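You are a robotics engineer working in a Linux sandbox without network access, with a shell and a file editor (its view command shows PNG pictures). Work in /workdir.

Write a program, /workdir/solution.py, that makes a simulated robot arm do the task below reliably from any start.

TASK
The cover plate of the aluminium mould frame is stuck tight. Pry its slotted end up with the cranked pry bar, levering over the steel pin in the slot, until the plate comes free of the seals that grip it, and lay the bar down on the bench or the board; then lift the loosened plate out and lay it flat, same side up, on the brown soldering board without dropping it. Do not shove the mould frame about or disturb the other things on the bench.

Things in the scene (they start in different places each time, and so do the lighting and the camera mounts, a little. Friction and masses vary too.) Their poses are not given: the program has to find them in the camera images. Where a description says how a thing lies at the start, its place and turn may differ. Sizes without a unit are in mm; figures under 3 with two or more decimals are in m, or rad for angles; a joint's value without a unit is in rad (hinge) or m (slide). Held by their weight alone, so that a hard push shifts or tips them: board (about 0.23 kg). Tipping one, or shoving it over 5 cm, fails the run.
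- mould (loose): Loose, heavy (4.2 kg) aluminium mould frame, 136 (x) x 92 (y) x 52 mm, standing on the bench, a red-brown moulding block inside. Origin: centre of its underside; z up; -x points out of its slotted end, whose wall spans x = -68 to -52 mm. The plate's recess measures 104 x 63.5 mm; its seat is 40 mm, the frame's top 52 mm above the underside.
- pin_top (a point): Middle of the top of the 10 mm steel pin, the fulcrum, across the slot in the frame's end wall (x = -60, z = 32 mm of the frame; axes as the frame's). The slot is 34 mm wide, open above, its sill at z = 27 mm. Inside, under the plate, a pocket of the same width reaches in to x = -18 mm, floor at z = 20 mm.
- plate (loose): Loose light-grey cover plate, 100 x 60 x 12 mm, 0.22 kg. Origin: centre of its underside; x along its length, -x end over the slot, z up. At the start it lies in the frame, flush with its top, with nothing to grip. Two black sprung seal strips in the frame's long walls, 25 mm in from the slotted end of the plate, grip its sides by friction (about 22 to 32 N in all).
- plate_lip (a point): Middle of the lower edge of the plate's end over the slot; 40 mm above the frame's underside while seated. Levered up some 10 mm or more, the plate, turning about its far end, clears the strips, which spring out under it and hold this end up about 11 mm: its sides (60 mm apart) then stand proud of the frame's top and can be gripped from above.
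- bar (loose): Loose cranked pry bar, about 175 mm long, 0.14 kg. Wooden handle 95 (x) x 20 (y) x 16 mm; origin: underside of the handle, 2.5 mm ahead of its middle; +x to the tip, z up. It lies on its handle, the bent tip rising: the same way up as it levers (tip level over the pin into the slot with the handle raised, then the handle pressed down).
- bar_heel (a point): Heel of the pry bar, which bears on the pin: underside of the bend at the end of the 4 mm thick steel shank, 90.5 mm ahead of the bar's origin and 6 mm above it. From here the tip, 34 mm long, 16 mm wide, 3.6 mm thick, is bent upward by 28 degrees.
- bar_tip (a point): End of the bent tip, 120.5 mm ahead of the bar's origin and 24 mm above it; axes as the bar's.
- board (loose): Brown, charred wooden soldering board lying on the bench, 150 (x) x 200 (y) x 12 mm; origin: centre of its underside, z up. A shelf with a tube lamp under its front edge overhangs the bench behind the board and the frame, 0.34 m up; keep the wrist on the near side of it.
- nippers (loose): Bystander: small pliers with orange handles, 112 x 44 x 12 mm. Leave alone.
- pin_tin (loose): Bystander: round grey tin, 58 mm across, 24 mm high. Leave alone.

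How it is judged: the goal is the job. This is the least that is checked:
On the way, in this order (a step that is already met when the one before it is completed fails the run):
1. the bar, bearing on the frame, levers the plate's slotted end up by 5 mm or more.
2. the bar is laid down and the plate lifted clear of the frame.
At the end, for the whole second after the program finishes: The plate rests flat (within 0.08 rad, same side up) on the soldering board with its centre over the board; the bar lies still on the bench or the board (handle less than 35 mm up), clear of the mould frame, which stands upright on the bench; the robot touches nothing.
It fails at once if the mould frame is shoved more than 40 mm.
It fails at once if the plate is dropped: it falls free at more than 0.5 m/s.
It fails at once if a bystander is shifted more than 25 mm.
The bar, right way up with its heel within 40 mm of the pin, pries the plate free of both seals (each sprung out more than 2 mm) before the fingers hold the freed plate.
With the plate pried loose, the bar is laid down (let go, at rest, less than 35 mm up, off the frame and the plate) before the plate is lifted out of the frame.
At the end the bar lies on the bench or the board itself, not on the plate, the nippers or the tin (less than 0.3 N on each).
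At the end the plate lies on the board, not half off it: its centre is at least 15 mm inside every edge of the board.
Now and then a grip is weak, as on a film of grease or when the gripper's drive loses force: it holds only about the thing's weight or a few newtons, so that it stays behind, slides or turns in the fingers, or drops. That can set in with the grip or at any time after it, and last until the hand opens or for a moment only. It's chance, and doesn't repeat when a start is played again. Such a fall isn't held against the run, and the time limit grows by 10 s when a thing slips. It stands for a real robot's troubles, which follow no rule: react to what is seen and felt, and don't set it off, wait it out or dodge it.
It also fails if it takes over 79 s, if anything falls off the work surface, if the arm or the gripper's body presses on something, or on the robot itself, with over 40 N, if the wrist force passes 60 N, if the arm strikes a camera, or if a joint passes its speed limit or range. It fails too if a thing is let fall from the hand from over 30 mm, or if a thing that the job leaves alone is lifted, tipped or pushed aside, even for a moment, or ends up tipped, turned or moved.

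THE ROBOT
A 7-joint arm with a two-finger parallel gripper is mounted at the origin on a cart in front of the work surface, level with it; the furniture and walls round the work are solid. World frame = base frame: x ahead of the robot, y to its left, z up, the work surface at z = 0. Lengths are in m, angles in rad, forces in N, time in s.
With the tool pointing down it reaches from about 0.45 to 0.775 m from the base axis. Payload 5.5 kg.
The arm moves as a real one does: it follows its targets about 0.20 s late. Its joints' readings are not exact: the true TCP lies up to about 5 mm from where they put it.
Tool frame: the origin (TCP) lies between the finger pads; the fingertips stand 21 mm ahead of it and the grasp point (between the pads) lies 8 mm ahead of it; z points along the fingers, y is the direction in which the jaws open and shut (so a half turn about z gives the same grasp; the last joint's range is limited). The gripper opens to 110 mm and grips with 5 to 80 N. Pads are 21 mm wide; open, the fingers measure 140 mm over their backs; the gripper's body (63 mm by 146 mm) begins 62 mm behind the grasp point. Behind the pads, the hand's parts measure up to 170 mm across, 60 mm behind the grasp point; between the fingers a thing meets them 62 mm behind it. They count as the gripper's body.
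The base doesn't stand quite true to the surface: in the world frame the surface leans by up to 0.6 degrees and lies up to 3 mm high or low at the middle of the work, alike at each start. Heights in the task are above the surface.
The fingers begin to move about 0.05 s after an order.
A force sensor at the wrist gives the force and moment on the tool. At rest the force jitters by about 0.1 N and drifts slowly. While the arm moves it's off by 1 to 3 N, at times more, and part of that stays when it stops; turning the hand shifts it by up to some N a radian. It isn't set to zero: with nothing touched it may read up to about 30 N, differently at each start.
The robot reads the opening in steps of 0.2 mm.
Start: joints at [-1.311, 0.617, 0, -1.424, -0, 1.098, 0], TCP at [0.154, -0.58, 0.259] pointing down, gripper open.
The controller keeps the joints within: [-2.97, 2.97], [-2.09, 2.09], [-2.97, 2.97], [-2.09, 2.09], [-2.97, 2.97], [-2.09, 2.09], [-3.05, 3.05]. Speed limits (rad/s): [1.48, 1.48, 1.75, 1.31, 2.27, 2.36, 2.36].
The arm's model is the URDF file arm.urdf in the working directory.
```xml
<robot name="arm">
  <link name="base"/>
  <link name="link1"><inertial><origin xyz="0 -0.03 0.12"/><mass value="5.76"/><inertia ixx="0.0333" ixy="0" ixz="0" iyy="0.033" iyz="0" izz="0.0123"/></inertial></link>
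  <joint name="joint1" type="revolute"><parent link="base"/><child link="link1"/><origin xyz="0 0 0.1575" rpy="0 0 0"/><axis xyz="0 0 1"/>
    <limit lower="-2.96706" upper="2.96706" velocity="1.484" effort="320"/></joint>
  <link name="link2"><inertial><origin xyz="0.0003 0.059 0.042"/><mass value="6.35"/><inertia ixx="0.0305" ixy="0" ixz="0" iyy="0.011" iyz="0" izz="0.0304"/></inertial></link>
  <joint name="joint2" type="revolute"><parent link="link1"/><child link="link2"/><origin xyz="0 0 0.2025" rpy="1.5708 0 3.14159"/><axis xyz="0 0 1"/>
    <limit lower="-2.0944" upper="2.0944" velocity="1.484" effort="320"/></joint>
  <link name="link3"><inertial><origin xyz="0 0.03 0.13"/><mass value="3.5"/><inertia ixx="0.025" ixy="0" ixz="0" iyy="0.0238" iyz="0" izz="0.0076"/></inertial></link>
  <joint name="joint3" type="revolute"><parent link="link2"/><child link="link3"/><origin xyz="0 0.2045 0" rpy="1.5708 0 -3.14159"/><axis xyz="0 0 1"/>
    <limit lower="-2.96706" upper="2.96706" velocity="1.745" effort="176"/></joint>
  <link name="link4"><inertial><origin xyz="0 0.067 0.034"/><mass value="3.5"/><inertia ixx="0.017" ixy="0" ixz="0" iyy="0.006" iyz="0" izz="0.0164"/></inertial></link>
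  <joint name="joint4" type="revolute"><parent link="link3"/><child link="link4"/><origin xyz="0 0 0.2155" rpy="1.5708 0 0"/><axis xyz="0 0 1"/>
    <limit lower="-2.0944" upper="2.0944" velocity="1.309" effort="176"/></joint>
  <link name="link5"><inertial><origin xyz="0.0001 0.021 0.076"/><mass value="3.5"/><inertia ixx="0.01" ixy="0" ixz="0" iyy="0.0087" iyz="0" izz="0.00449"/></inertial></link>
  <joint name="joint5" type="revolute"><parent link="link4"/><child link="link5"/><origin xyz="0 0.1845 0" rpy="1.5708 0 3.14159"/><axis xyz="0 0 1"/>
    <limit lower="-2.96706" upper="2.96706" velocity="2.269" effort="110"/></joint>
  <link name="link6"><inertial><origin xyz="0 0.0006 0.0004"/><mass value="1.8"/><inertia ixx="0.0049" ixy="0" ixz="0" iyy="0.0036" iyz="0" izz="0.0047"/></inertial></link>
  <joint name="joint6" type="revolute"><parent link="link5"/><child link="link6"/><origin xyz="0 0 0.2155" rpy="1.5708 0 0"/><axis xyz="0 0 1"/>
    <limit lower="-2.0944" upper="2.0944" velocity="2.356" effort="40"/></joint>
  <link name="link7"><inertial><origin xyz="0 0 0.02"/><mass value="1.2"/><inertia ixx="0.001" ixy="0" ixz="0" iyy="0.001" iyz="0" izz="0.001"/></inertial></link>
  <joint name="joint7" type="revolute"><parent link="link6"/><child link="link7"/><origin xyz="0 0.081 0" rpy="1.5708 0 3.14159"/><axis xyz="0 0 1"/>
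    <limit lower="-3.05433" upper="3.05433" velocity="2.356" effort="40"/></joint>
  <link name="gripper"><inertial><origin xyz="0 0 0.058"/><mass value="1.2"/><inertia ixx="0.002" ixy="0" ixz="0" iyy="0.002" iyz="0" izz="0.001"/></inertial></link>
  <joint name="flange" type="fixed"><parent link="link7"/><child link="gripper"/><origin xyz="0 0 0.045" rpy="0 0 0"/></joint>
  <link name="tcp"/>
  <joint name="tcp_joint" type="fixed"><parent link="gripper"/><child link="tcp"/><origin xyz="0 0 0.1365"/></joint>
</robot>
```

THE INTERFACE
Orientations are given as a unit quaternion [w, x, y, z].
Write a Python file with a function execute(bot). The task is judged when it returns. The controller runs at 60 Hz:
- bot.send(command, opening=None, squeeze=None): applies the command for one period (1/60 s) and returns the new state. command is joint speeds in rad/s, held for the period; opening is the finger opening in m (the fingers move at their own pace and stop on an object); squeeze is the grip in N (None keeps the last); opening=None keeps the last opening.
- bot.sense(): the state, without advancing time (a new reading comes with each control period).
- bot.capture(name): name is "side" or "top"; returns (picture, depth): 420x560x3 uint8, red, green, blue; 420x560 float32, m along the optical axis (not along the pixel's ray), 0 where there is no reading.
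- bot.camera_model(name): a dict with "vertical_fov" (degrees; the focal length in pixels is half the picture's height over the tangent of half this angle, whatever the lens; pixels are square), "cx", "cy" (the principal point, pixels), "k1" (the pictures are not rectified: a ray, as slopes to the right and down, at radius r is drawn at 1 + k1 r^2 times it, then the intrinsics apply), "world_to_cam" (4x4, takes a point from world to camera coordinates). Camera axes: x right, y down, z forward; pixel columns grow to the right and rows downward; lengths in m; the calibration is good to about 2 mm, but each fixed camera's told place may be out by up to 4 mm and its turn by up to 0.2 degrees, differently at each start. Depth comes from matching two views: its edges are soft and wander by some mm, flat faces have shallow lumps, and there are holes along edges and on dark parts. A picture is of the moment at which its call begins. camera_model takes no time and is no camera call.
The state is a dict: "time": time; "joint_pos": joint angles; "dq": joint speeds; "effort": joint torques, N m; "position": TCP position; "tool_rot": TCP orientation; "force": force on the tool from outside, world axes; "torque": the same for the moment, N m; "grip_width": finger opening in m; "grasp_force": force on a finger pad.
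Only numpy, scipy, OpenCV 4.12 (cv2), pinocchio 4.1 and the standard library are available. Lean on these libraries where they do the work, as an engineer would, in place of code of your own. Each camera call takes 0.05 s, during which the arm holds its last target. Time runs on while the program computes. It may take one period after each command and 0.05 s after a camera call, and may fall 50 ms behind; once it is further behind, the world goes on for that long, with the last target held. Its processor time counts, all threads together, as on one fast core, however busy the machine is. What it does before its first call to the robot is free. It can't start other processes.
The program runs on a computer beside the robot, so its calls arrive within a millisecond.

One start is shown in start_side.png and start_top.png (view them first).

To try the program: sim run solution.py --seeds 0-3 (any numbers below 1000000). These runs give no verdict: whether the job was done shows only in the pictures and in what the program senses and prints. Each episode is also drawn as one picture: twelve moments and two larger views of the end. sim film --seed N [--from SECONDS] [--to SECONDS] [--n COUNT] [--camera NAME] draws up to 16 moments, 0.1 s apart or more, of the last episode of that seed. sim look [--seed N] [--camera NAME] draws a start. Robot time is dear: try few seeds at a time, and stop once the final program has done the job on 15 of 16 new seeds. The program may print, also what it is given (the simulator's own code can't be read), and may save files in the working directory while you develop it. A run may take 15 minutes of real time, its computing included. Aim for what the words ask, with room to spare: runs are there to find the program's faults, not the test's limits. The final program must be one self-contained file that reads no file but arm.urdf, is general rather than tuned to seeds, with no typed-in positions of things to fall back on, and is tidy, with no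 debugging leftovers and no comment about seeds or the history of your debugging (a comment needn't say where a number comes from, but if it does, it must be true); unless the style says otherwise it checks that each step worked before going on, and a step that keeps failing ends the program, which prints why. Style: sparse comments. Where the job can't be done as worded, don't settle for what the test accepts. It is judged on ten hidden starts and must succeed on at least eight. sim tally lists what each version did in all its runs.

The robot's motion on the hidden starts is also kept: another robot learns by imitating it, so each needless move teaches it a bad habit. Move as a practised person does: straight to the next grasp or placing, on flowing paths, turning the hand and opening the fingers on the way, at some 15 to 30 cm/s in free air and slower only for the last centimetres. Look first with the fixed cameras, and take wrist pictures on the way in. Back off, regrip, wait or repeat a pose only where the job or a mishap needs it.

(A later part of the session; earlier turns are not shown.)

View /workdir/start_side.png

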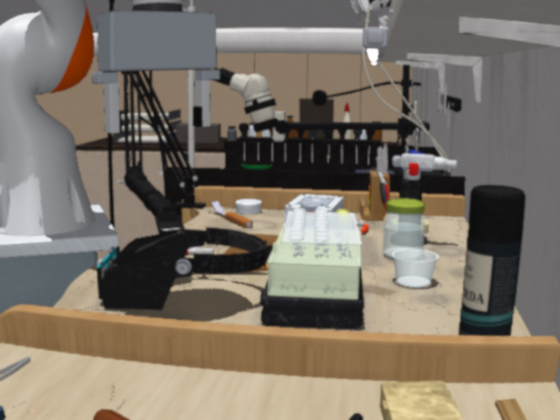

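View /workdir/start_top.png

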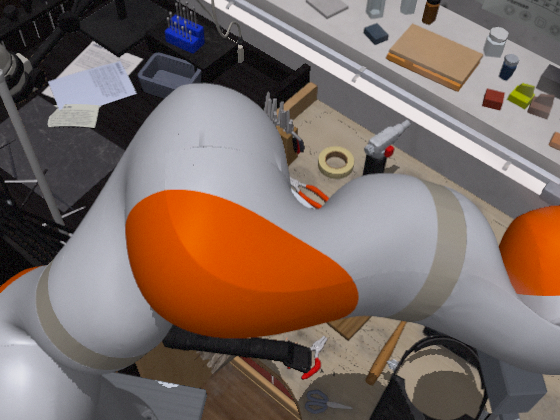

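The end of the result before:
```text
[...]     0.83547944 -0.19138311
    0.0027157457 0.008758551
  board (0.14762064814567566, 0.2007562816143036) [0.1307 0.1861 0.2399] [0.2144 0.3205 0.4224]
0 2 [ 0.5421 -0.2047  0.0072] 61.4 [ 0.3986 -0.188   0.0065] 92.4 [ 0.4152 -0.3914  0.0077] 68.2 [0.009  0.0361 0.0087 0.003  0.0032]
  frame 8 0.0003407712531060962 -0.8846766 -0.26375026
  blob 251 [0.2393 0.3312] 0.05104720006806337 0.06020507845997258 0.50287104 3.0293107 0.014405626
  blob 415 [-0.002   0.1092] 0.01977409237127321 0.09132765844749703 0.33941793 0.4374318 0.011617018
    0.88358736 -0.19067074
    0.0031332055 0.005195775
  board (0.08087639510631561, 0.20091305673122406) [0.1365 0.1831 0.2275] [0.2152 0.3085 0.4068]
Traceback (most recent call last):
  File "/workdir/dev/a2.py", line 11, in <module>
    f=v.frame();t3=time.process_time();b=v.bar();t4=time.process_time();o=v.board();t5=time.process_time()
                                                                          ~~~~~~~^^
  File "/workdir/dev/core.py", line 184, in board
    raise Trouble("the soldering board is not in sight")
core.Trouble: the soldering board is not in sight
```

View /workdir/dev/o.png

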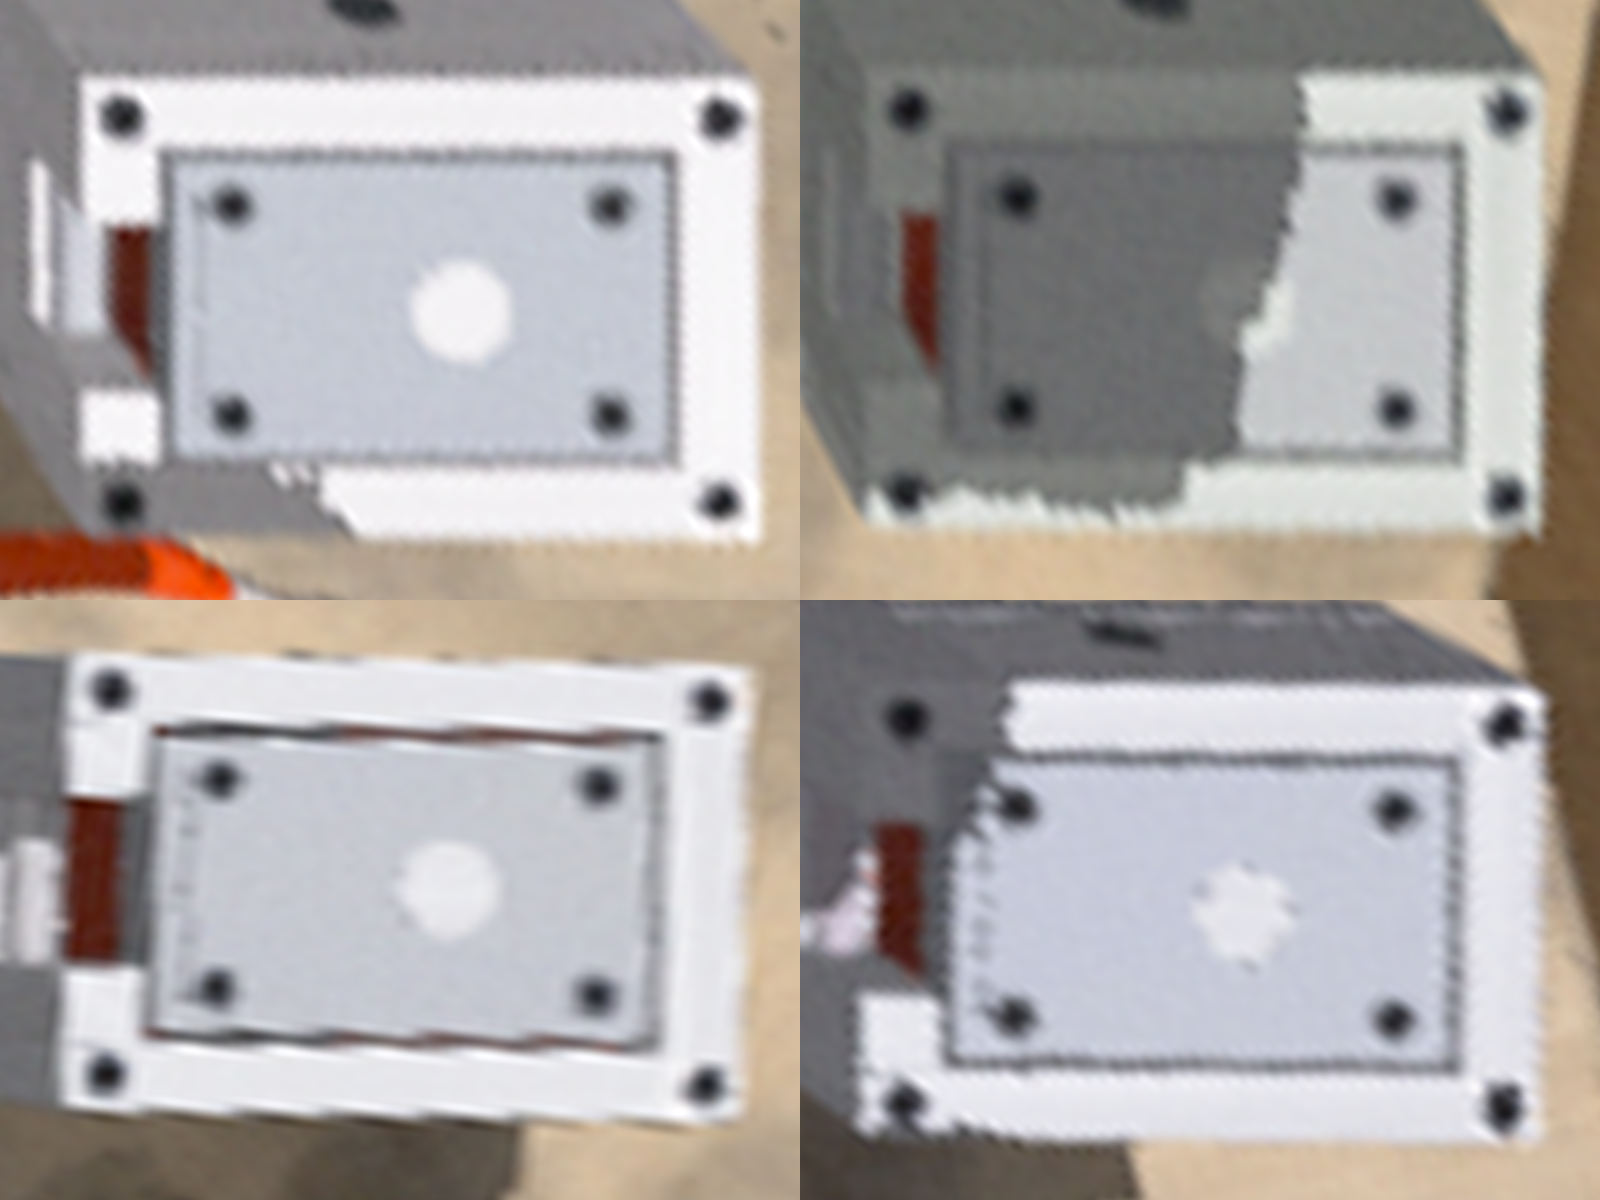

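```bash
cd /workdir/dev; cat > a3.py <<'E'
from core import *
import pickle,time
np.set_printoptions(precision=2,suppress=True,linewidth=200)
ims=[]
for k in range(4):
    d=pickle.load(open(f's{k}.pkl','rb'))
    m,c,dd=d['tops'][2][1]
    v=View(Camera(m),c,dd)
    ims.append(np.hstack([cv2.resize(cv2.applyColorMap(np.clip(a*300+60,0,255).astype(np.uint8),cv2.COLORMAP_TURBO)[150:340,160:440],None,fx=2,fy=2,interpolation=0) for a in (v.redness,v.yellowness)]))
    for name,mask in (('handle',(v.redness>0.27)&(v.redness<0.5)),('board',(v.redness>0.08)&(v.redness<0.27))):
        r,cc=max(blobs(mask&v.near&(abs(v.height-.012)<0.008),100),key=lambda b:len(b[0]))
        print(k,name,len(r),np.percentile(v.redness[r,cc],[2,16,50,84,98]),np.percentile(v.yellowness[r,cc],[2,16,50,84,98]))
cv2.imwrite('o.png',np.vstack(ims))
E
python3 a3.py
```

View /workdir/dev/o.png

```text
0 handle 489 [0.28 0.32 0.34 0.35 0.37] [0.27 0.38 0.44 0.47 0.5 ]
0 board 7037 [0.12 0.16 0.18 0.21 0.24] [0.15 0.23 0.3  0.35 0.41]
1 handle 500 [0.28 0.34 0.37 0.39 0.41] [0.28 0.38 0.46 0.51 0.59]
1 board 7127 [0.13 0.16 0.19 0.21 0.24] [0.19 0.27 0.32 0.37 0.44]
2 handle 450 [0.28 0.31 0.32 0.33 0.34] [0.36 0.47 0.52 0.56 0.6 ]
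2 board 6826 [0.15 0.17 0.19 0.21 0.23] [0.25 0.3  0.34 0.37 0.42]
3 handle 411 [0.27 0.29 0.31 0.33 0.35] [0.28 0.36 0.44 0.48 0.54]
3 board 6812 [0.11 0.15 0.18 0.21 0.25] [0.14 0.21 0.29 0.34 0.43]
```

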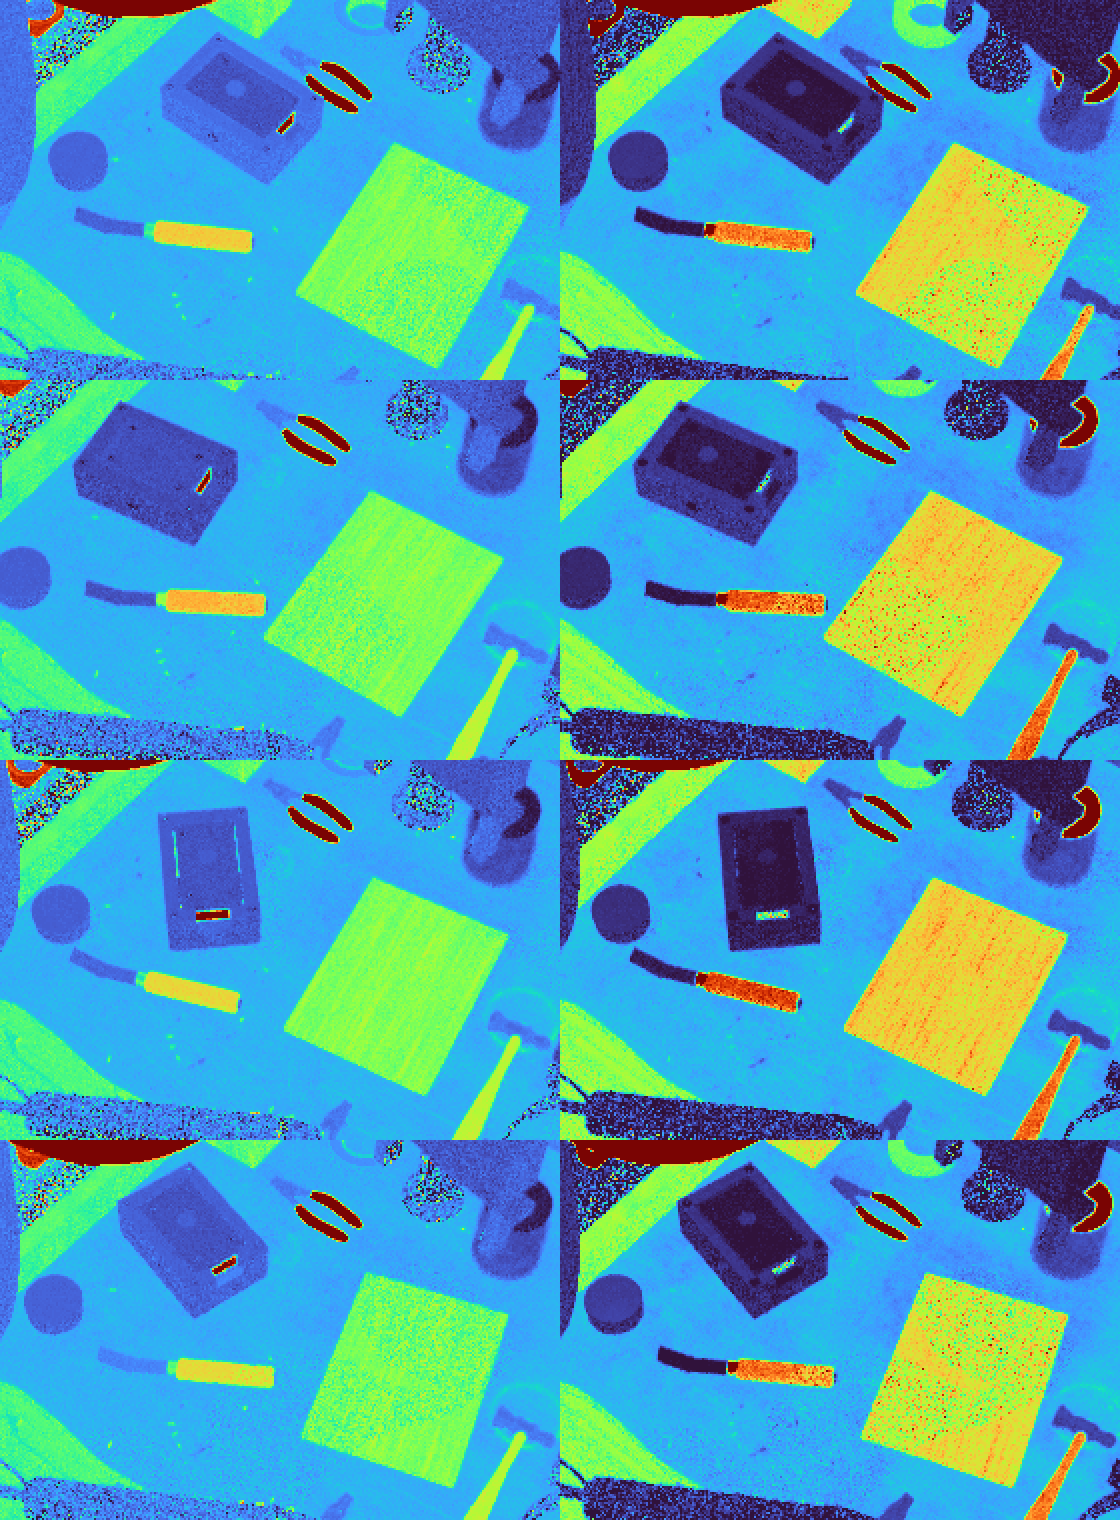

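```bash
cd /workdir/dev; python3 - <<'E'
s=open('core.py').read()
s=s.replace("wood = (self.redness > 0.31) & (self.redness < 0.75) & self.near & (self.height > 0.003)","red=cv2.GaussianBlur(self.redness,(0,0),0.7)\n        wood = (red > 0.25) & (red < 0.5) & self.near & (self.height > -0.003)")
s=s.replace("wood = (self.redness > 0.11) & (self.redness < 0.36) & (self.yellowness > 0.2) & self.near & (abs(self.height - 0.012) < 0.008)","red=cv2.blur(self.redness,(3,3))\n        wood = (red > 0.1) & (red < 0.26) & self.near & (abs(self.height - 0.012) < 0.012)")
s+='''

class Arm:
    def __init__(self, bot):
        self.bot = bot
        self.model = pin.buildModelFromUrdf("arm.urdf")
        self.data = self.model.createData()
        self.tcp = self.model.getFrameId("tcp")
        self.state = bot.sense()
        self.q = np.array(self.state["joint_pos"])
        self.opening = self.squeeze = None
        self.log=[]

    def fk(self, q):
        pin.framesForwardKinematics(self.model, self.data, q)
        return self.data.oMf[self.tcp].copy()

    def ik(self, pose, q):
        for _ in range(30):
            error = np.append(pin.log6(self.fk(q).actInv(pose)).vector, -q[2])
            if abs(error).max() < 1e-5:
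                return q
            jac = np.vstack([pin.computeFrameJacobian(self.model, self.data, q, self.tcp), np.eye(7)[2]])
            step = np.linalg.solve(jac, error)
            q = q + step / max(1, abs(step).max() / 0.4)
        raise Trouble("a pose is out of reach")

    def step(self, q):
        speed = (q - self.q) / DT
        speed /= max(1, (abs(speed) / (0.8 * self.model.velocityLimit)).max())
        self.q = self.q + speed * DT
        self.state = self.bot.send(speed, opening=self.opening, squeeze=self.squeeze)
        self.log.append((self.q,self.state))

    def wait(self,t):
        for _ in range(int(t*60)): self.step(self.q)

    def line(self,goal,T):
        a=self.fk(self.q);n=int(T*60);w=pin.log3(a.rotation.T@goal.rotation)
        for i in range(1,n+1):
            u=i/n;u=u*u*(3-2*u)
            self.step(self.ik(pin.SE3(a.rotation@pin.exp3(w*u),a.translation*(1-u)+goal.translation*u),self.q))
'''
open('core.py','w').write(s)
E
cat > t1.txt <<'E'

import pickle,os
def execute(bot):
    arm=Arm(bot);mods={n:bot.camera_model(n) for n in('top','side')};cam=Camera(mods['top']);pics=[]
    def snap():
        pics.append((arm.state,{n:(mods[n],)+tuple(bot.capture(n)) for n in mods}))
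    try:
        arm.opening=0.11
        arm.line(shift(0.40,-0.36,0.24)*turn('z',np.radians(85))*turn('x',np.pi),1.8);arm.wait(.4);snap()
        v=View(cam,*pics[-1][1]['top'][1:]);frame,bar,board=v.frame(),v.bar(),v.board()
        print(arm.q)
        G=shift(0.01,0,0.025)*turn('x',np.pi)
        arm.opening=0.056
        arm.line(shift(z=0.05)*bar*G,1.4);arm.wait(.4);snap()
        arm.line(bar*G,0.8);arm.wait(.4);snap()
        f0=arm.state['force'];p=bar*G
        for i in range(200):
            p=shift(z=-0.006*DT)*p;arm.step(arm.ik(p,arm.q))
            if arm.state['force'][2]-f0[2]>2:break
        z=arm.state['position'][2];print('touch',arm.state['time'],z-0.021,bar.translation,arm.q)
        arm.wait(.5)
        p=shift(z=z+0.003-p.translation[2])*p
        arm.line(p,.3);arm.wait(.3)
        arm.opening=0;arm.squeeze=60;arm.wait(1.0);snap()
        arm.line(shift(z=0.07)*p,.8);arm.wait(.6);snap()
        arm.line(frame*shift(-0.075,0,0.06)*turn('y',np.radians(33))*shift(-0.1205,0,-0.024)*G,1.6);arm.wait(.6);snap();print(arm.q)
    finally:
        k=0
        while os.path.exists(f"dev/t{k}.pkl"):k+=1
        pickle.dump((pics,arm.log),open(f"dev/t{k}.pkl","wb"))
E
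cat core.py t1.txt > p2.py; cd ..; sim run dev/p2.py --seeds 0;  sim run dev/p2.py --seeds 2; cd dev; python3 -c "
from u import *
pics,log=pickle.load(open('t0.pkl','rb'));p2,_=pickle.load(open('t1.pkl','rb'))
ims=[cv2.resize(p[1]['top'][1][60:340,140:440,::-1],None,fx=2,fy=2,interpolation=cv2.INTER_CUBIC) for p in [pics[0],pics[1],pics[3],pics[5],p2[2],p2[5]]]
cv2.imwrite('o.png',np.vstack([np.hstack(ims[:3]),np.hstack(ims[3:])]))"
```

View /workdir/dev/o.png

```text
seed 0: stopped at 7.28 s: the force at the wrist passed 60 N (7.28 s)
  peaks (forces smoothed over 0.04 s; joint_speed as a share of its limit): {'wrist_N': 60.1, 'joint_speed': 0.33}
  printed:
      frame 8 0.0004723045941466338 -1.0558174 -0.26804778
      blob 482 [0.02217448 0.13545918] 0.022378342793025457 0.09135371003570297 0.33828497 0.4350686 0.011794515
        0.8299111 -0.19246481
        -0.006904171 0.010845362
      blob 269 [-0.1271157  -0.12865214] 0.014193181064610707 0.06472871102861408 0.26415634 0.45827103 0.01740962
      board (0.1492166817188263, 0.2027290016412735) [0.11120033 0.18230438 0.24927282] [0.1431236  0.30362964 0.44487715]
    [-7.32814401e-01  5.13463018e-01  0.00000000e+00 -1.64972533e+00
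     -3.80253623e-06  9.78401651e-01  9.25250344e-01]
    touch 7.0833 0.001982448952200771 [ 0.39780305 -0.18828185  0.00640688] [-0.41919424  0.77694257  0.         -2.0103766  -0.01083799  0.34583189
      1.13216718]
seed 0 drawn, picture: /workdir/pics/film_6_0.png
1 run
seed 2: stopped at 7.50 s: the force at the wrist passed 60 N (7.5 s)
  peaks (forces smoothed over 0.04 s; joint_speed as a share of its limit): {'wrist_N': 60.34, 'joint_speed': 0.35}
  printed:
      frame 8 0.00045125806723285476 -1.0109787 -0.39046806
      blob 433 [0.02493104 0.16001773] 0.02081391603784957 0.08998328414032877 0.316545 0.50884914 0.012094623
        0.9569426 -0.18511105
        0.022896977 0.01426253
      blob 302 [-0.10545408 -0.10523895] 0.014106926167498538 0.0745289427251772 0.26580453 0.46916318 0.019616665
      board (0.1496795266866684, 0.2021041363477707) [0.14056645 0.19001341 0.24087191] [0.21410001 0.33114386 0.42720509]
    [-7.32814401e-01  5.13463018e-01  0.00000000e+00 -1.64972533e+00
     -3.80253343e-06  9.78401651e-01  9.25250344e-01]
    touch 7.3333 0.0018125047500320846 [ 0.38349308 -0.18667881  0.0076976 ] [-4.30211536e-01  7.66314629e-01  0.00000000e+00 -2.04549270e+00
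     -1.67163868e-03  3.20281348e-01  1.28072766e+00]
seed 2 drawn, picture: /workdir/pics/film_7_2.png
1 run
Traceback (most recent call last):
  File "<string>", line 4, in <module>
    ims=[cv2.resize(p[1]['top'][1][60:340,140:440,::-1],None,fx=2,fy=2,interpolation=cv2.INTER_CUBIC) for p in [pics[0],pics[1],pics[3],pics[5],p2[2],p2[5]]]
                                                                                                                                ~~~~^^^
IndexError: list index out of range
```

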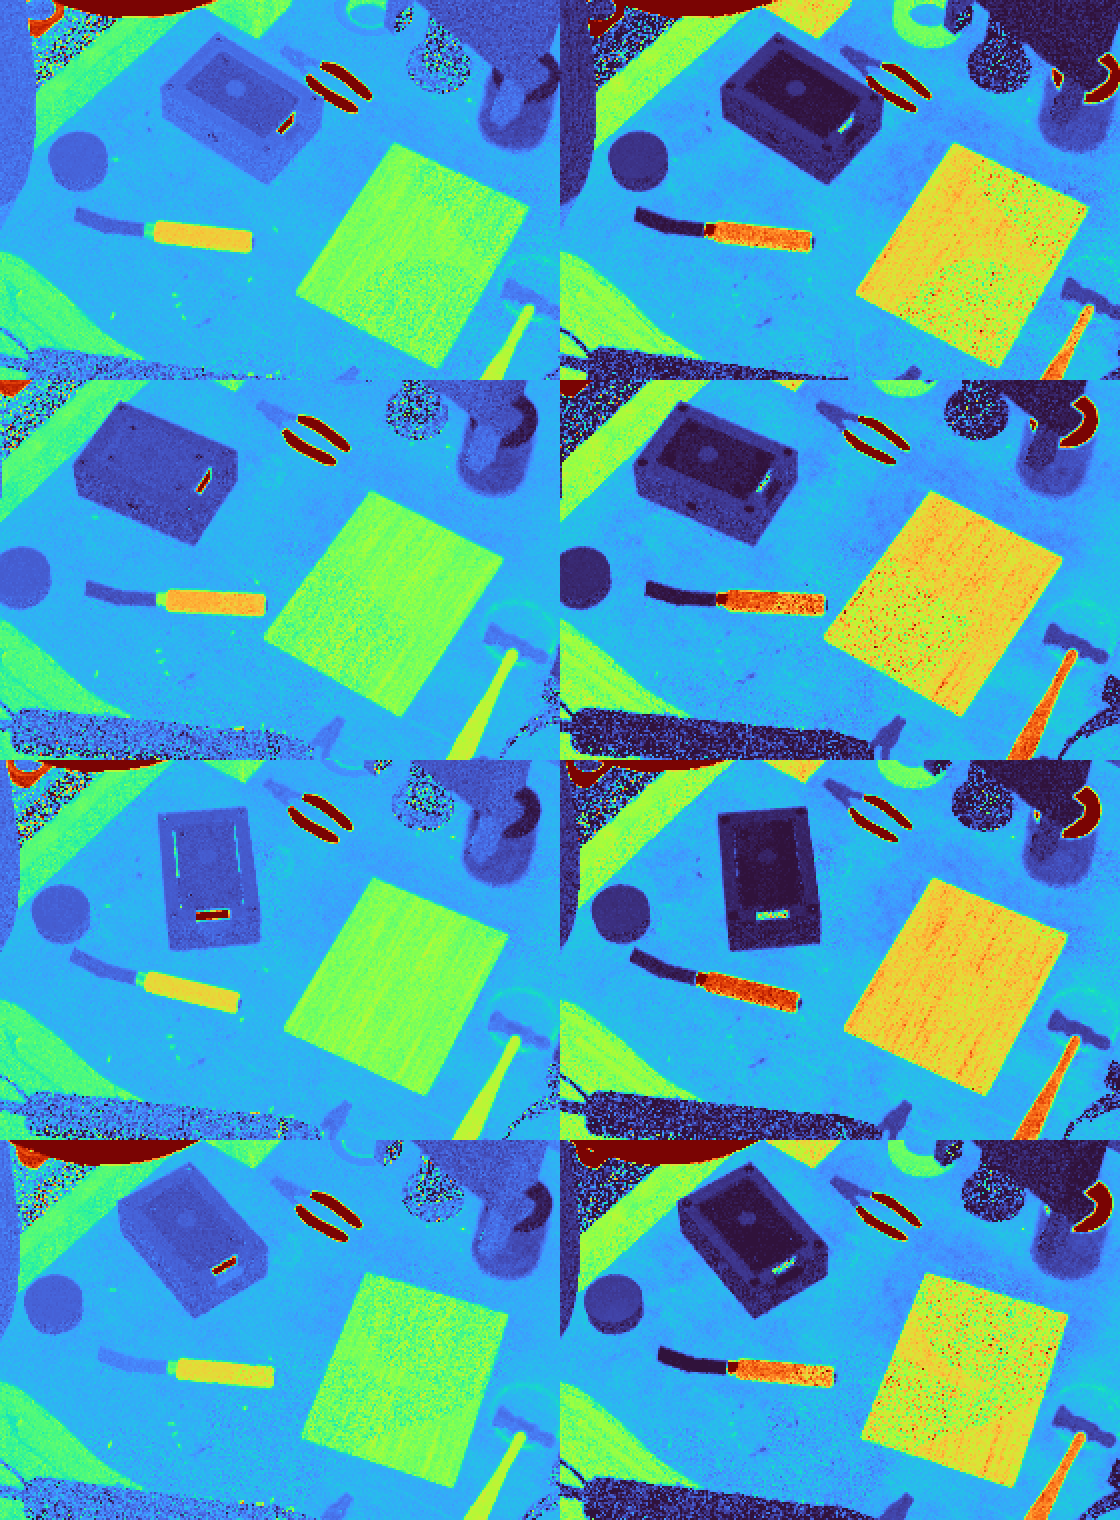

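```bash
cd /workdir/dev; rm o.png; cat > a4.py <<'E'
from core import *
import pickle
np.set_printoptions(precision=3,suppress=True,linewidth=200)
m=pin.buildModelFromUrdf('../arm.urdf');D=m.createData();fid=m.getFrameId('tcp')
def fk(q):pin.framesForwardKinematics(m,D,q);return D.oMf[fid].translation.copy()
pics,log=pickle.load(open('t0.pkl','rb'));p2,_=pickle.load(open('t1.pkl','rb'))
for q,s in log[-22:]:print(s['time'],fk(q)*1e3,s['position']*1e3,fk(s['joint_pos'])[2]*1e3,s['force'],s['torque'])
qc=np.array([l[0] for l in log[:130]]);qm=np.array([l[1]['joint_pos'] for l in log[:130]])
best=[]
for d in range(13):
  for t1 in np.arange(0.001,.21,.01):
    for t2 in np.arange(0.001,t1+.001,.01):
      x=y=qm[0,0];e=[]
      for i in range(130):
        u=qc[i-d,0] if i>=d else qm[0,0]
        x+=(u-x)*DT/(t1+DT);y+=(x-y)*DT/(t2+DT);e.append(y-qm[i,0])
      best.append((np.std(e),d,t1,t2))
print(sorted(best)[:4])
for q,s in log[::8]:print(s['time'],s['position']*1e3,s['force'],s['torque'],s['grip_width'])
ims=[cv2.resize(p[1]['top'][1][60:340,140:440,::-1],None,fx=2,fy=2,interpolation=cv2.INTER_CUBIC) for p in pics[:3]+p2[:3]]
cv2.imwrite('o.png',np.vstack([np.hstack(ims[:3]),np.hstack(ims[3:])]))
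E
python3 a4.py
```

View /workdir/dev/o.png

```text
6.9167 [ 397.351 -178.117   22.836] [ 397.344 -178.121   23.981] 23.980241451934113 [ 2.487  5.798 -8.823] [ 0.19  -0.159 -0.053]
6.9333 [ 397.351 -178.117   22.736] [ 397.333 -178.126   23.879] 23.878278400856797 [ 2.748  5.844 -8.772] [ 0.19  -0.166 -0.058]
6.95 [ 397.351 -178.117   22.636] [ 397.33  -178.129   23.777] 23.77600287292242 [ 2.614  5.741 -8.844] [ 0.186 -0.168 -0.058]
6.9667 [ 397.351 -178.117   22.536] [ 397.338 -178.116   23.681] 23.680318667619744 [ 2.598  5.644 -8.908] [ 0.186 -0.165 -0.056]
6.9833 [ 397.351 -178.117   22.436] [ 397.342 -178.111   23.58 ] 23.57941943479183 [ 2.657  5.76  -8.924] [ 0.186 -0.167 -0.065]
7.0 [ 397.351 -178.117   22.336] [ 397.344 -178.12    23.484] 23.483077659263106 [ 2.616  5.8   -9.008] [ 0.186 -0.17  -0.061]
7.0167 [ 397.351 -178.117   22.236] [ 397.34  -178.123   23.383] 23.382445227595696 [ 2.611  5.637 -9.148] [ 0.176 -0.17  -0.061]
7.0333 [ 397.351 -178.117   22.136] [ 397.342 -178.137   23.288] 23.286950395442403 [ 2.835  5.349 -9.111] [ 0.176 -0.177 -0.059]
7.05 [ 397.351 -178.117   22.036] [ 397.354 -178.129   23.189] 23.18767671145952 [ 2.674  5.41  -9.012] [ 0.178 -0.167 -0.067]
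7.0667 [ 397.351 -178.117   21.936] [ 397.346 -178.115   23.087] 23.085785506915258 [ 2.536  5.603 -9.008] [ 0.179 -0.162 -0.056]
7.0833 [ 397.351 -178.117   21.836] [ 397.336 -178.135   22.982] 22.98146561976411 [ 2.184  5.826 -6.015] [ 0.193 -0.222 -0.055]
7.1 [ 397.351 -178.117   21.836] [ 397.341 -178.111   22.904] 22.902581050852493 [-1.482  7.408  8.867] [ 0.48   0.008 -0.   ]
7.1167 [ 397.351 -178.117   21.836] [ 397.354 -178.129   22.861] 22.859915343197006 [-3.488  8.163 17.486] [0.634 0.093 0.022]
7.1333 [ 397.351 -178.117   21.836] [ 397.365 -178.123   22.829] 22.828424466065588 [-5.081  8.76  23.56 ] [0.747 0.197 0.044]
7.15 [ 397.351 -178.117   21.836] [ 397.373 -178.147   22.807] 22.806154732747995 [-6.354  9.326 28.896] [0.859 0.28  0.069]
7.1667 [ 397.351 -178.117   21.836] [ 397.391 -178.137   22.785] 22.784100503366794 [-7.52   9.883 33.669] [0.961 0.354 0.083]
7.1833 [ 397.351 -178.117   21.836] [ 397.407 -178.136   22.766] 22.76513725510143 [-8.687 10.312 37.715] [1.05  0.419 0.099]
7.2 [ 397.351 -178.117   21.836] [ 397.408 -178.137   22.752] 22.75127316035494 [-9.536 10.716 41.28 ] [1.123 0.489 0.104]
7.2167 [ 397.351 -178.117   21.836] [ 397.416 -178.149   22.733] 22.732197960768946 [-10.435  11.03   44.71 ] [1.19  0.583 0.108]
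7.2333 [ 397.351 -178.117   21.836] [ 397.424 -178.143   22.723] 22.721695514771987 [-11.074  11.382  47.586] [1.242 0.676 0.103]
7.25 [ 397.351 -178.117   21.836] [ 397.419 -178.139   22.716] 22.71459724173941 [-11.752  11.551  50.007] [1.282 0.749 0.112]
7.2667 [ 397.351 -178.117   21.836] [ 397.428 -178.144   22.705] 22.70398985663691 [-12.313  11.826  52.175] [1.333 0.81  0.107]
[(np.float64(0.000173409394369928), 3, np.float64(0.09099999999999998), np.float64(0.05099999999999999)), (np.float64(0.00023707594370966483), 3, np.float64(0.10099999999999998), np.float64(0.040999999999999995)), (np.float64(0.0002638898987573999), 3, np.float64(0.08099999999999999), np.float64(0.06099999999999999)), (np.float64(0.00030353434373448147), 3, np.float64(0.071), np.float64(0.071))]
0.0167 [ 154.147 -579.853  258.511] [ 2.984  5.334 -8.929] [ 0.177 -0.191 -0.048] 0.110442
0.15 [ 154.438 -579.576  258.479] [ 2.445  5.084 -8.774] [ 0.156 -0.157 -0.048] 0.11012599999999999
0.2833 [ 157.872 -576.432  258.181] [ 2.211  3.504 -9.111] [ 0.121 -0.132 -0.05 ] 0.109968
0.4167 [ 166.937 -568.483  257.528] [ 1.282  4.511 -9.033] [ 0.129 -0.138 -0.043] 0.109968
0.55 [ 181.658 -555.566  256.45 ] [  1.969   5.252 -10.15 ] [ 0.142 -0.133 -0.052] 0.109968
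0.6833 [ 201.158 -538.446  255.011] [ 0.572  5.639 -8.916] [ 0.164 -0.15  -0.06 ] 0.109968
0.8167 [ 224.23  -518.076  253.301] [ 0.857  5.123 -8.232] [ 0.161 -0.159 -0.055] 0.109968
0.95 [ 249.74  -495.477  251.392] [ 1.994  4.265 -9.876] [ 0.165 -0.169 -0.056] 0.109968
1.0833 [ 276.445 -471.712  249.367] [ 2.515  6.579 -8.538] [ 0.164 -0.179 -0.058] 0.109968
1.2167 [ 303.152 -447.847  247.361] [  4.317   5.864 -10.067] [ 0.168 -0.202 -0.061] 0.109968
1.35 [ 328.652 -424.94   245.421] [  2.541   6.537 -10.707] [ 0.168 -0.203 -0.053] 0.109968
1.4833 [ 351.774 -404.09   243.687] [ 3.686  6.141 -8.676] [ 0.175 -0.212 -0.06 ] 0.109968
1.6167 [ 371.347 -386.311  242.188] [ 3.43   6.619 -8.479] [ 0.169 -0.232 -0.059] 0.109968
1.75 [ 386.207 -372.757  241.062] [ 3.775  6.808 -9.704] [ 0.2  -0.24 -0.06] 0.109968
1.8833 [ 395.169 -364.495  240.374] [ 4.042  6.082 -9.546] [ 0.199 -0.235 -0.064] 0.109968
2.0167 [ 398.605 -361.309  240.096] [ 3.212  5.883 -9.279] [ 0.178 -0.203 -0.062] 0.109968
2.15 [ 399.61  -360.352  240.027] [ 2.837  5.811 -9.814] [ 0.163 -0.191 -0.058] 0.109968
2.3833 [ 399.952 -360.011  239.979] [ 2.698  5.467 -9.553] [ 0.152 -0.183 -0.062] 0.10522799999999999
2.5167 [ 399.941 -358.263  238.431] [ 2.56   4.423 -8.936] [ 0.101 -0.18  -0.062] 0.063674
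2.65 [ 399.945 -351.066  232.086] [ 3.339  4.333 -8.229] [ 0.092 -0.188 -0.061] 0.056406
2.7833 [ 399.934 -337.372  220.02 ] [ 3.977  4.821 -9.718] [ 0.11  -0.18  -0.065] 0.056089999999999994
2.9167 [ 399.92  -318.232  203.189] [ 4.128  4.934 -8.861] [ 0.132 -0.186 -0.059] 0.055931999999999996
3.05 [ 399.816 -295.27   183.036] [ 3.061  4.043 -7.821] [ 0.136 -0.208 -0.062] 0.055931999999999996
3.1833 [ 399.594 -270.325  161.207] [ 2.745  4.663 -9.463] [ 0.157 -0.18  -0.059] 0.055931999999999996
3.3167 [ 399.253 -245.245  139.322] [ 3.856  3.889 -9.198] [ 0.19  -0.169 -0.048] 0.055931999999999996
3.45 [ 398.789 -221.968  119.141] [ 2.362  5.863 -8.259] [ 0.204 -0.169 -0.053] 0.055931999999999996
3.5833 [ 398.288 -202.324  102.186] [ 2.898  6.055 -9.877] [ 0.224 -0.181 -0.056] 0.055931999999999996
3.7167 [ 397.798 -188.255   90.087] [  2.586   5.99  -10.121] [ 0.229 -0.175 -0.057] 0.055931999999999996
3.85 [ 397.465 -181.246   84.048] [ 3.106  5.692 -9.317] [ 0.201 -0.166 -0.052] 0.055931999999999996
3.9833 [ 397.369 -178.988   82.101] [ 2.465  5.728 -8.998] [ 0.197 -0.167 -0.052] 0.055931999999999996
4.2167 [ 397.341 -178.21    81.406] [ 2.918  5.731 -8.93 ] [ 0.192 -0.168 -0.056] 0.055931999999999996
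4.35 [ 397.366 -178.155   81.042] [ 2.759  5.407 -8.94 ] [ 0.182 -0.165 -0.056] 0.055931999999999996
4.4833 [ 397.413 -178.16    77.761] [ 2.862  5.804 -8.518] [ 0.18  -0.169 -0.061] 0.055931999999999996
4.6167 [ 397.409 -178.157   70.092] [ 2.563  5.245 -8.552] [ 0.176 -0.161 -0.064] 0.055931999999999996
4.75 [ 397.448 -178.16    59.48 ] [ 2.593  4.6   -8.608] [ 0.168 -0.179 -0.052] 0.055931999999999996
4.8833 [ 397.421 -178.164   48.117] [ 3.189  4.933 -8.9  ] [ 0.178 -0.171 -0.059] 0.055931999999999996
5.0167 [ 397.392 -178.149   38.77 ] [ 3.177  5.007 -9.876] [ 0.172 -0.182 -0.067] 0.055931999999999996
5.15 [ 397.316 -178.101   33.674] [ 2.066  5.028 -9.888] [ 0.167 -0.163 -0.051] 0.055931999999999996
5.2833 [ 397.326 -178.114   31.999] [ 2.859  5.063 -9.103] [ 0.172 -0.16  -0.05 ] 0.055931999999999996
5.5167 [ 397.333 -178.125   31.404] [ 2.707  5.185 -8.847] [ 0.175 -0.171 -0.057] 0.055931999999999996
5.65 [ 397.344 -178.117   31.215] [ 2.62   5.323 -8.748] [ 0.175 -0.173 -0.055] 0.055931999999999996
5.7833 [ 397.342 -178.117   30.674] [ 2.919  5.072 -8.879] [ 0.176 -0.182 -0.056] 0.055931999999999996
5.9167 [ 397.344 -178.126   29.953] [ 3.107  5.197 -8.885] [ 0.165 -0.182 -0.055] 0.055931999999999996
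6.05 [ 397.342 -178.122   29.172] [ 2.884  5.441 -9.002] [ 0.179 -0.167 -0.057] 0.055931999999999996
6.1833 [ 397.349 -178.123   28.384] [ 2.941  5.539 -9.015] [ 0.179 -0.182 -0.059] 0.055931999999999996
6.3167 [ 397.347 -178.128   27.585] [ 2.861  5.406 -9.067] [ 0.18  -0.18  -0.054] 0.055931999999999996
6.45 [ 397.347 -178.13    26.785] [ 3.032  5.609 -9.171] [ 0.178 -0.19  -0.058] 0.055931999999999996
6.5833 [ 397.343 -178.123   25.99 ] [ 2.822  5.446 -9.011] [ 0.179 -0.172 -0.057] 0.055931999999999996
6.7167 [ 397.346 -178.131   25.184] [ 3.046  5.583 -8.922] [ 0.183 -0.175 -0.06 ] 0.055931999999999996
6.85 [ 397.337 -178.13    24.378] [ 2.986  5.658 -9.03 ] [ 0.183 -0.171 -0.063] 0.055931999999999996
6.9833 [ 397.342 -178.111   23.58 ] [ 2.657  5.76  -8.924] [ 0.186 -0.167 -0.065] 0.055931999999999996
7.1167 [ 397.354 -178.129   22.861] [-3.488  8.163 17.486] [0.634 0.093 0.022] 0.055931999999999996
7.25 [ 397.419 -178.139   22.716] [-11.752  11.551  50.007] [1.282 0.749 0.112] 0.055931999999999996
```

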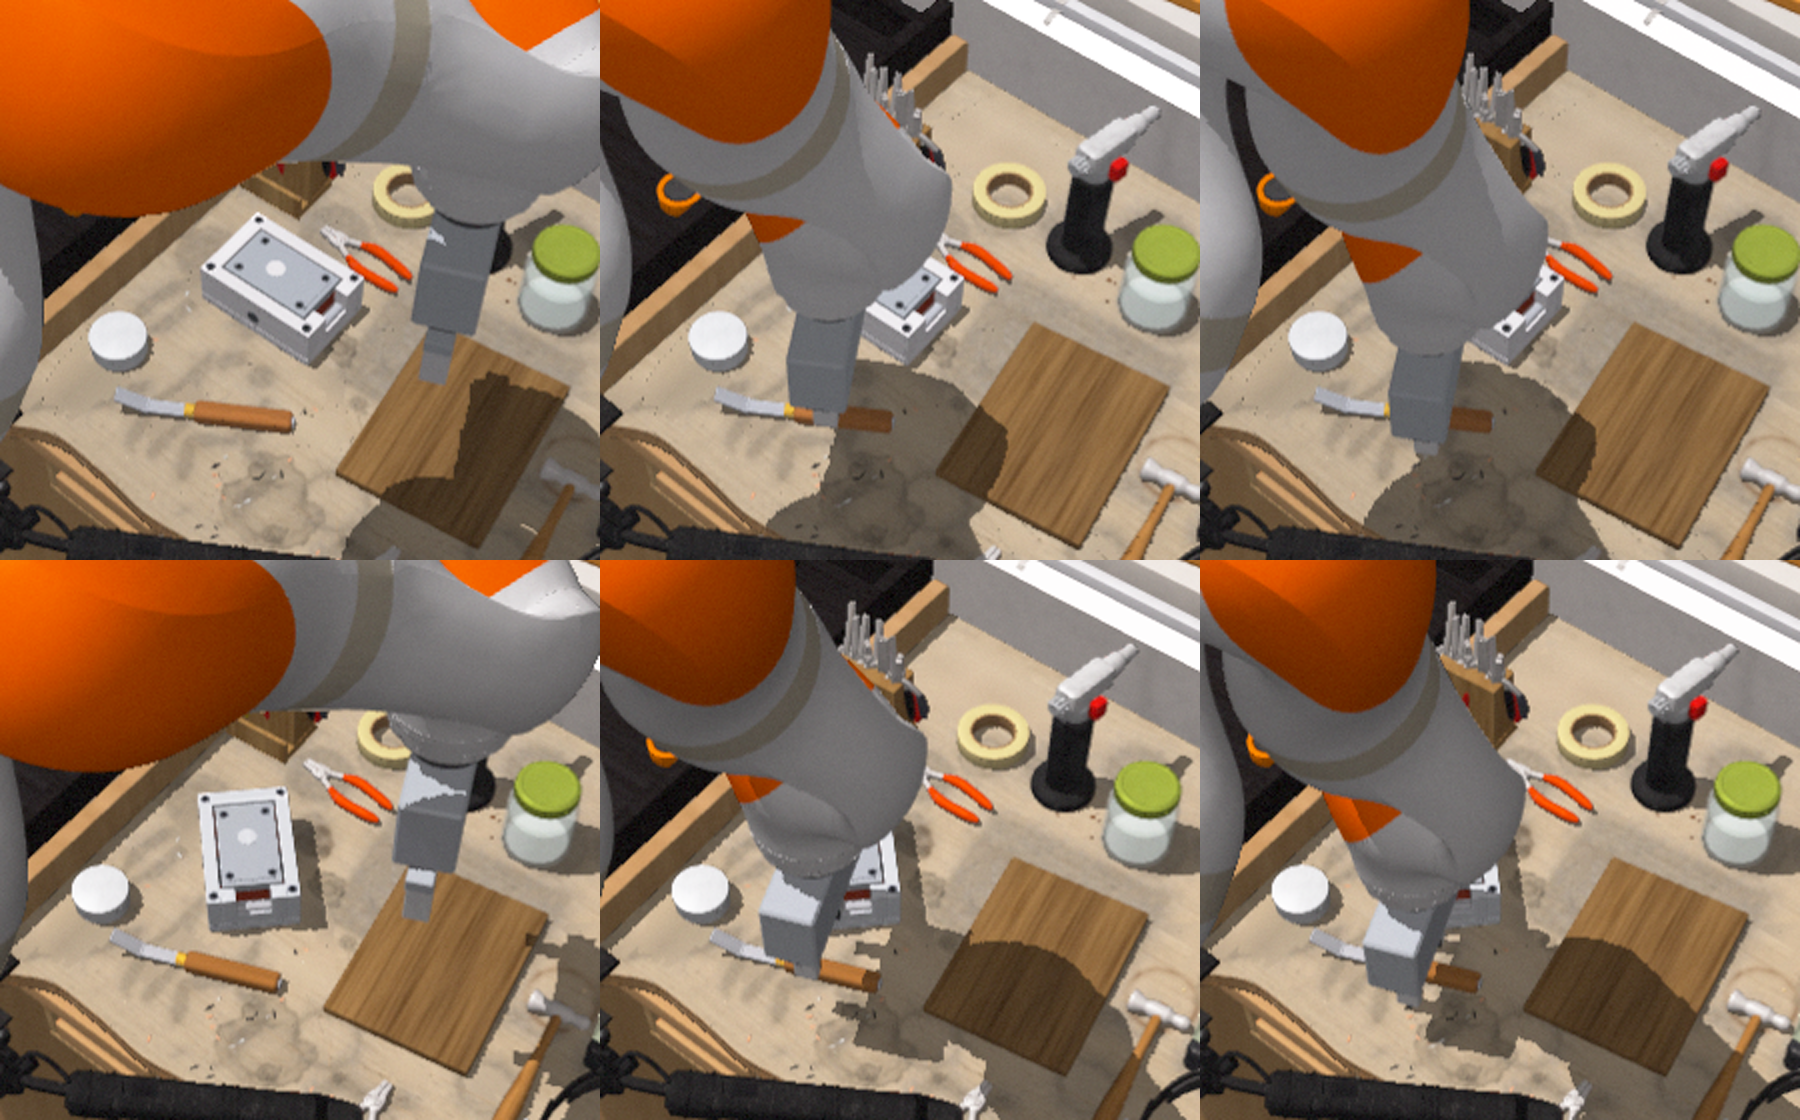

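```bash
cd /workdir/dev; rm o.png; cat > a5.py <<'E'
from core import *
import pickle
np.set_printoptions(precision=2,suppress=True,linewidth=200)
pics,log=pickle.load(open('t0.pkl','rb'));p2,_=pickle.load(open('t1.pkl','rb'))
ims=[]
for s,p in pics+p2:
  for nm in ('top','side'):
    m,c,d=p[nm];cam=Camera(m)
    T=pin.SE3(pin.Quaternion(*s['tool_rot']).matrix(),s['position'])
    V=np.array(list(itertools.product((-.0315,.0315),(-.073,.073),(-.054,-.12))))
    px=cam.project(apply(T,V));c0=(px.mean(0)-[60,45]).astype(int).clip(0)
    im=cv2.resize(np.clip(c[c0[1]:c0[1]+120,c0[0]:c0[0]+120,::-1]*1.4,0,255).astype(np.uint8),None,fx=4,fy=4,interpolation=cv2.INTER_CUBIC)
    for i,j in itertools.combinations(range(8),2):
        if (V[i]!=V[j]).sum()==1:cv2.line(im,*[tuple(((px[k]-c0+.5)*4-.5).round().astype(int)) for k in(i,j)],(0,255,0),1)
    ims.append(im)
cv2.imwrite('o.png',np.vstack([np.hstack(ims[i:i+4]) for i in(0,4,8)]))
E
python3 a5.py
```

View /workdir/dev/o.png

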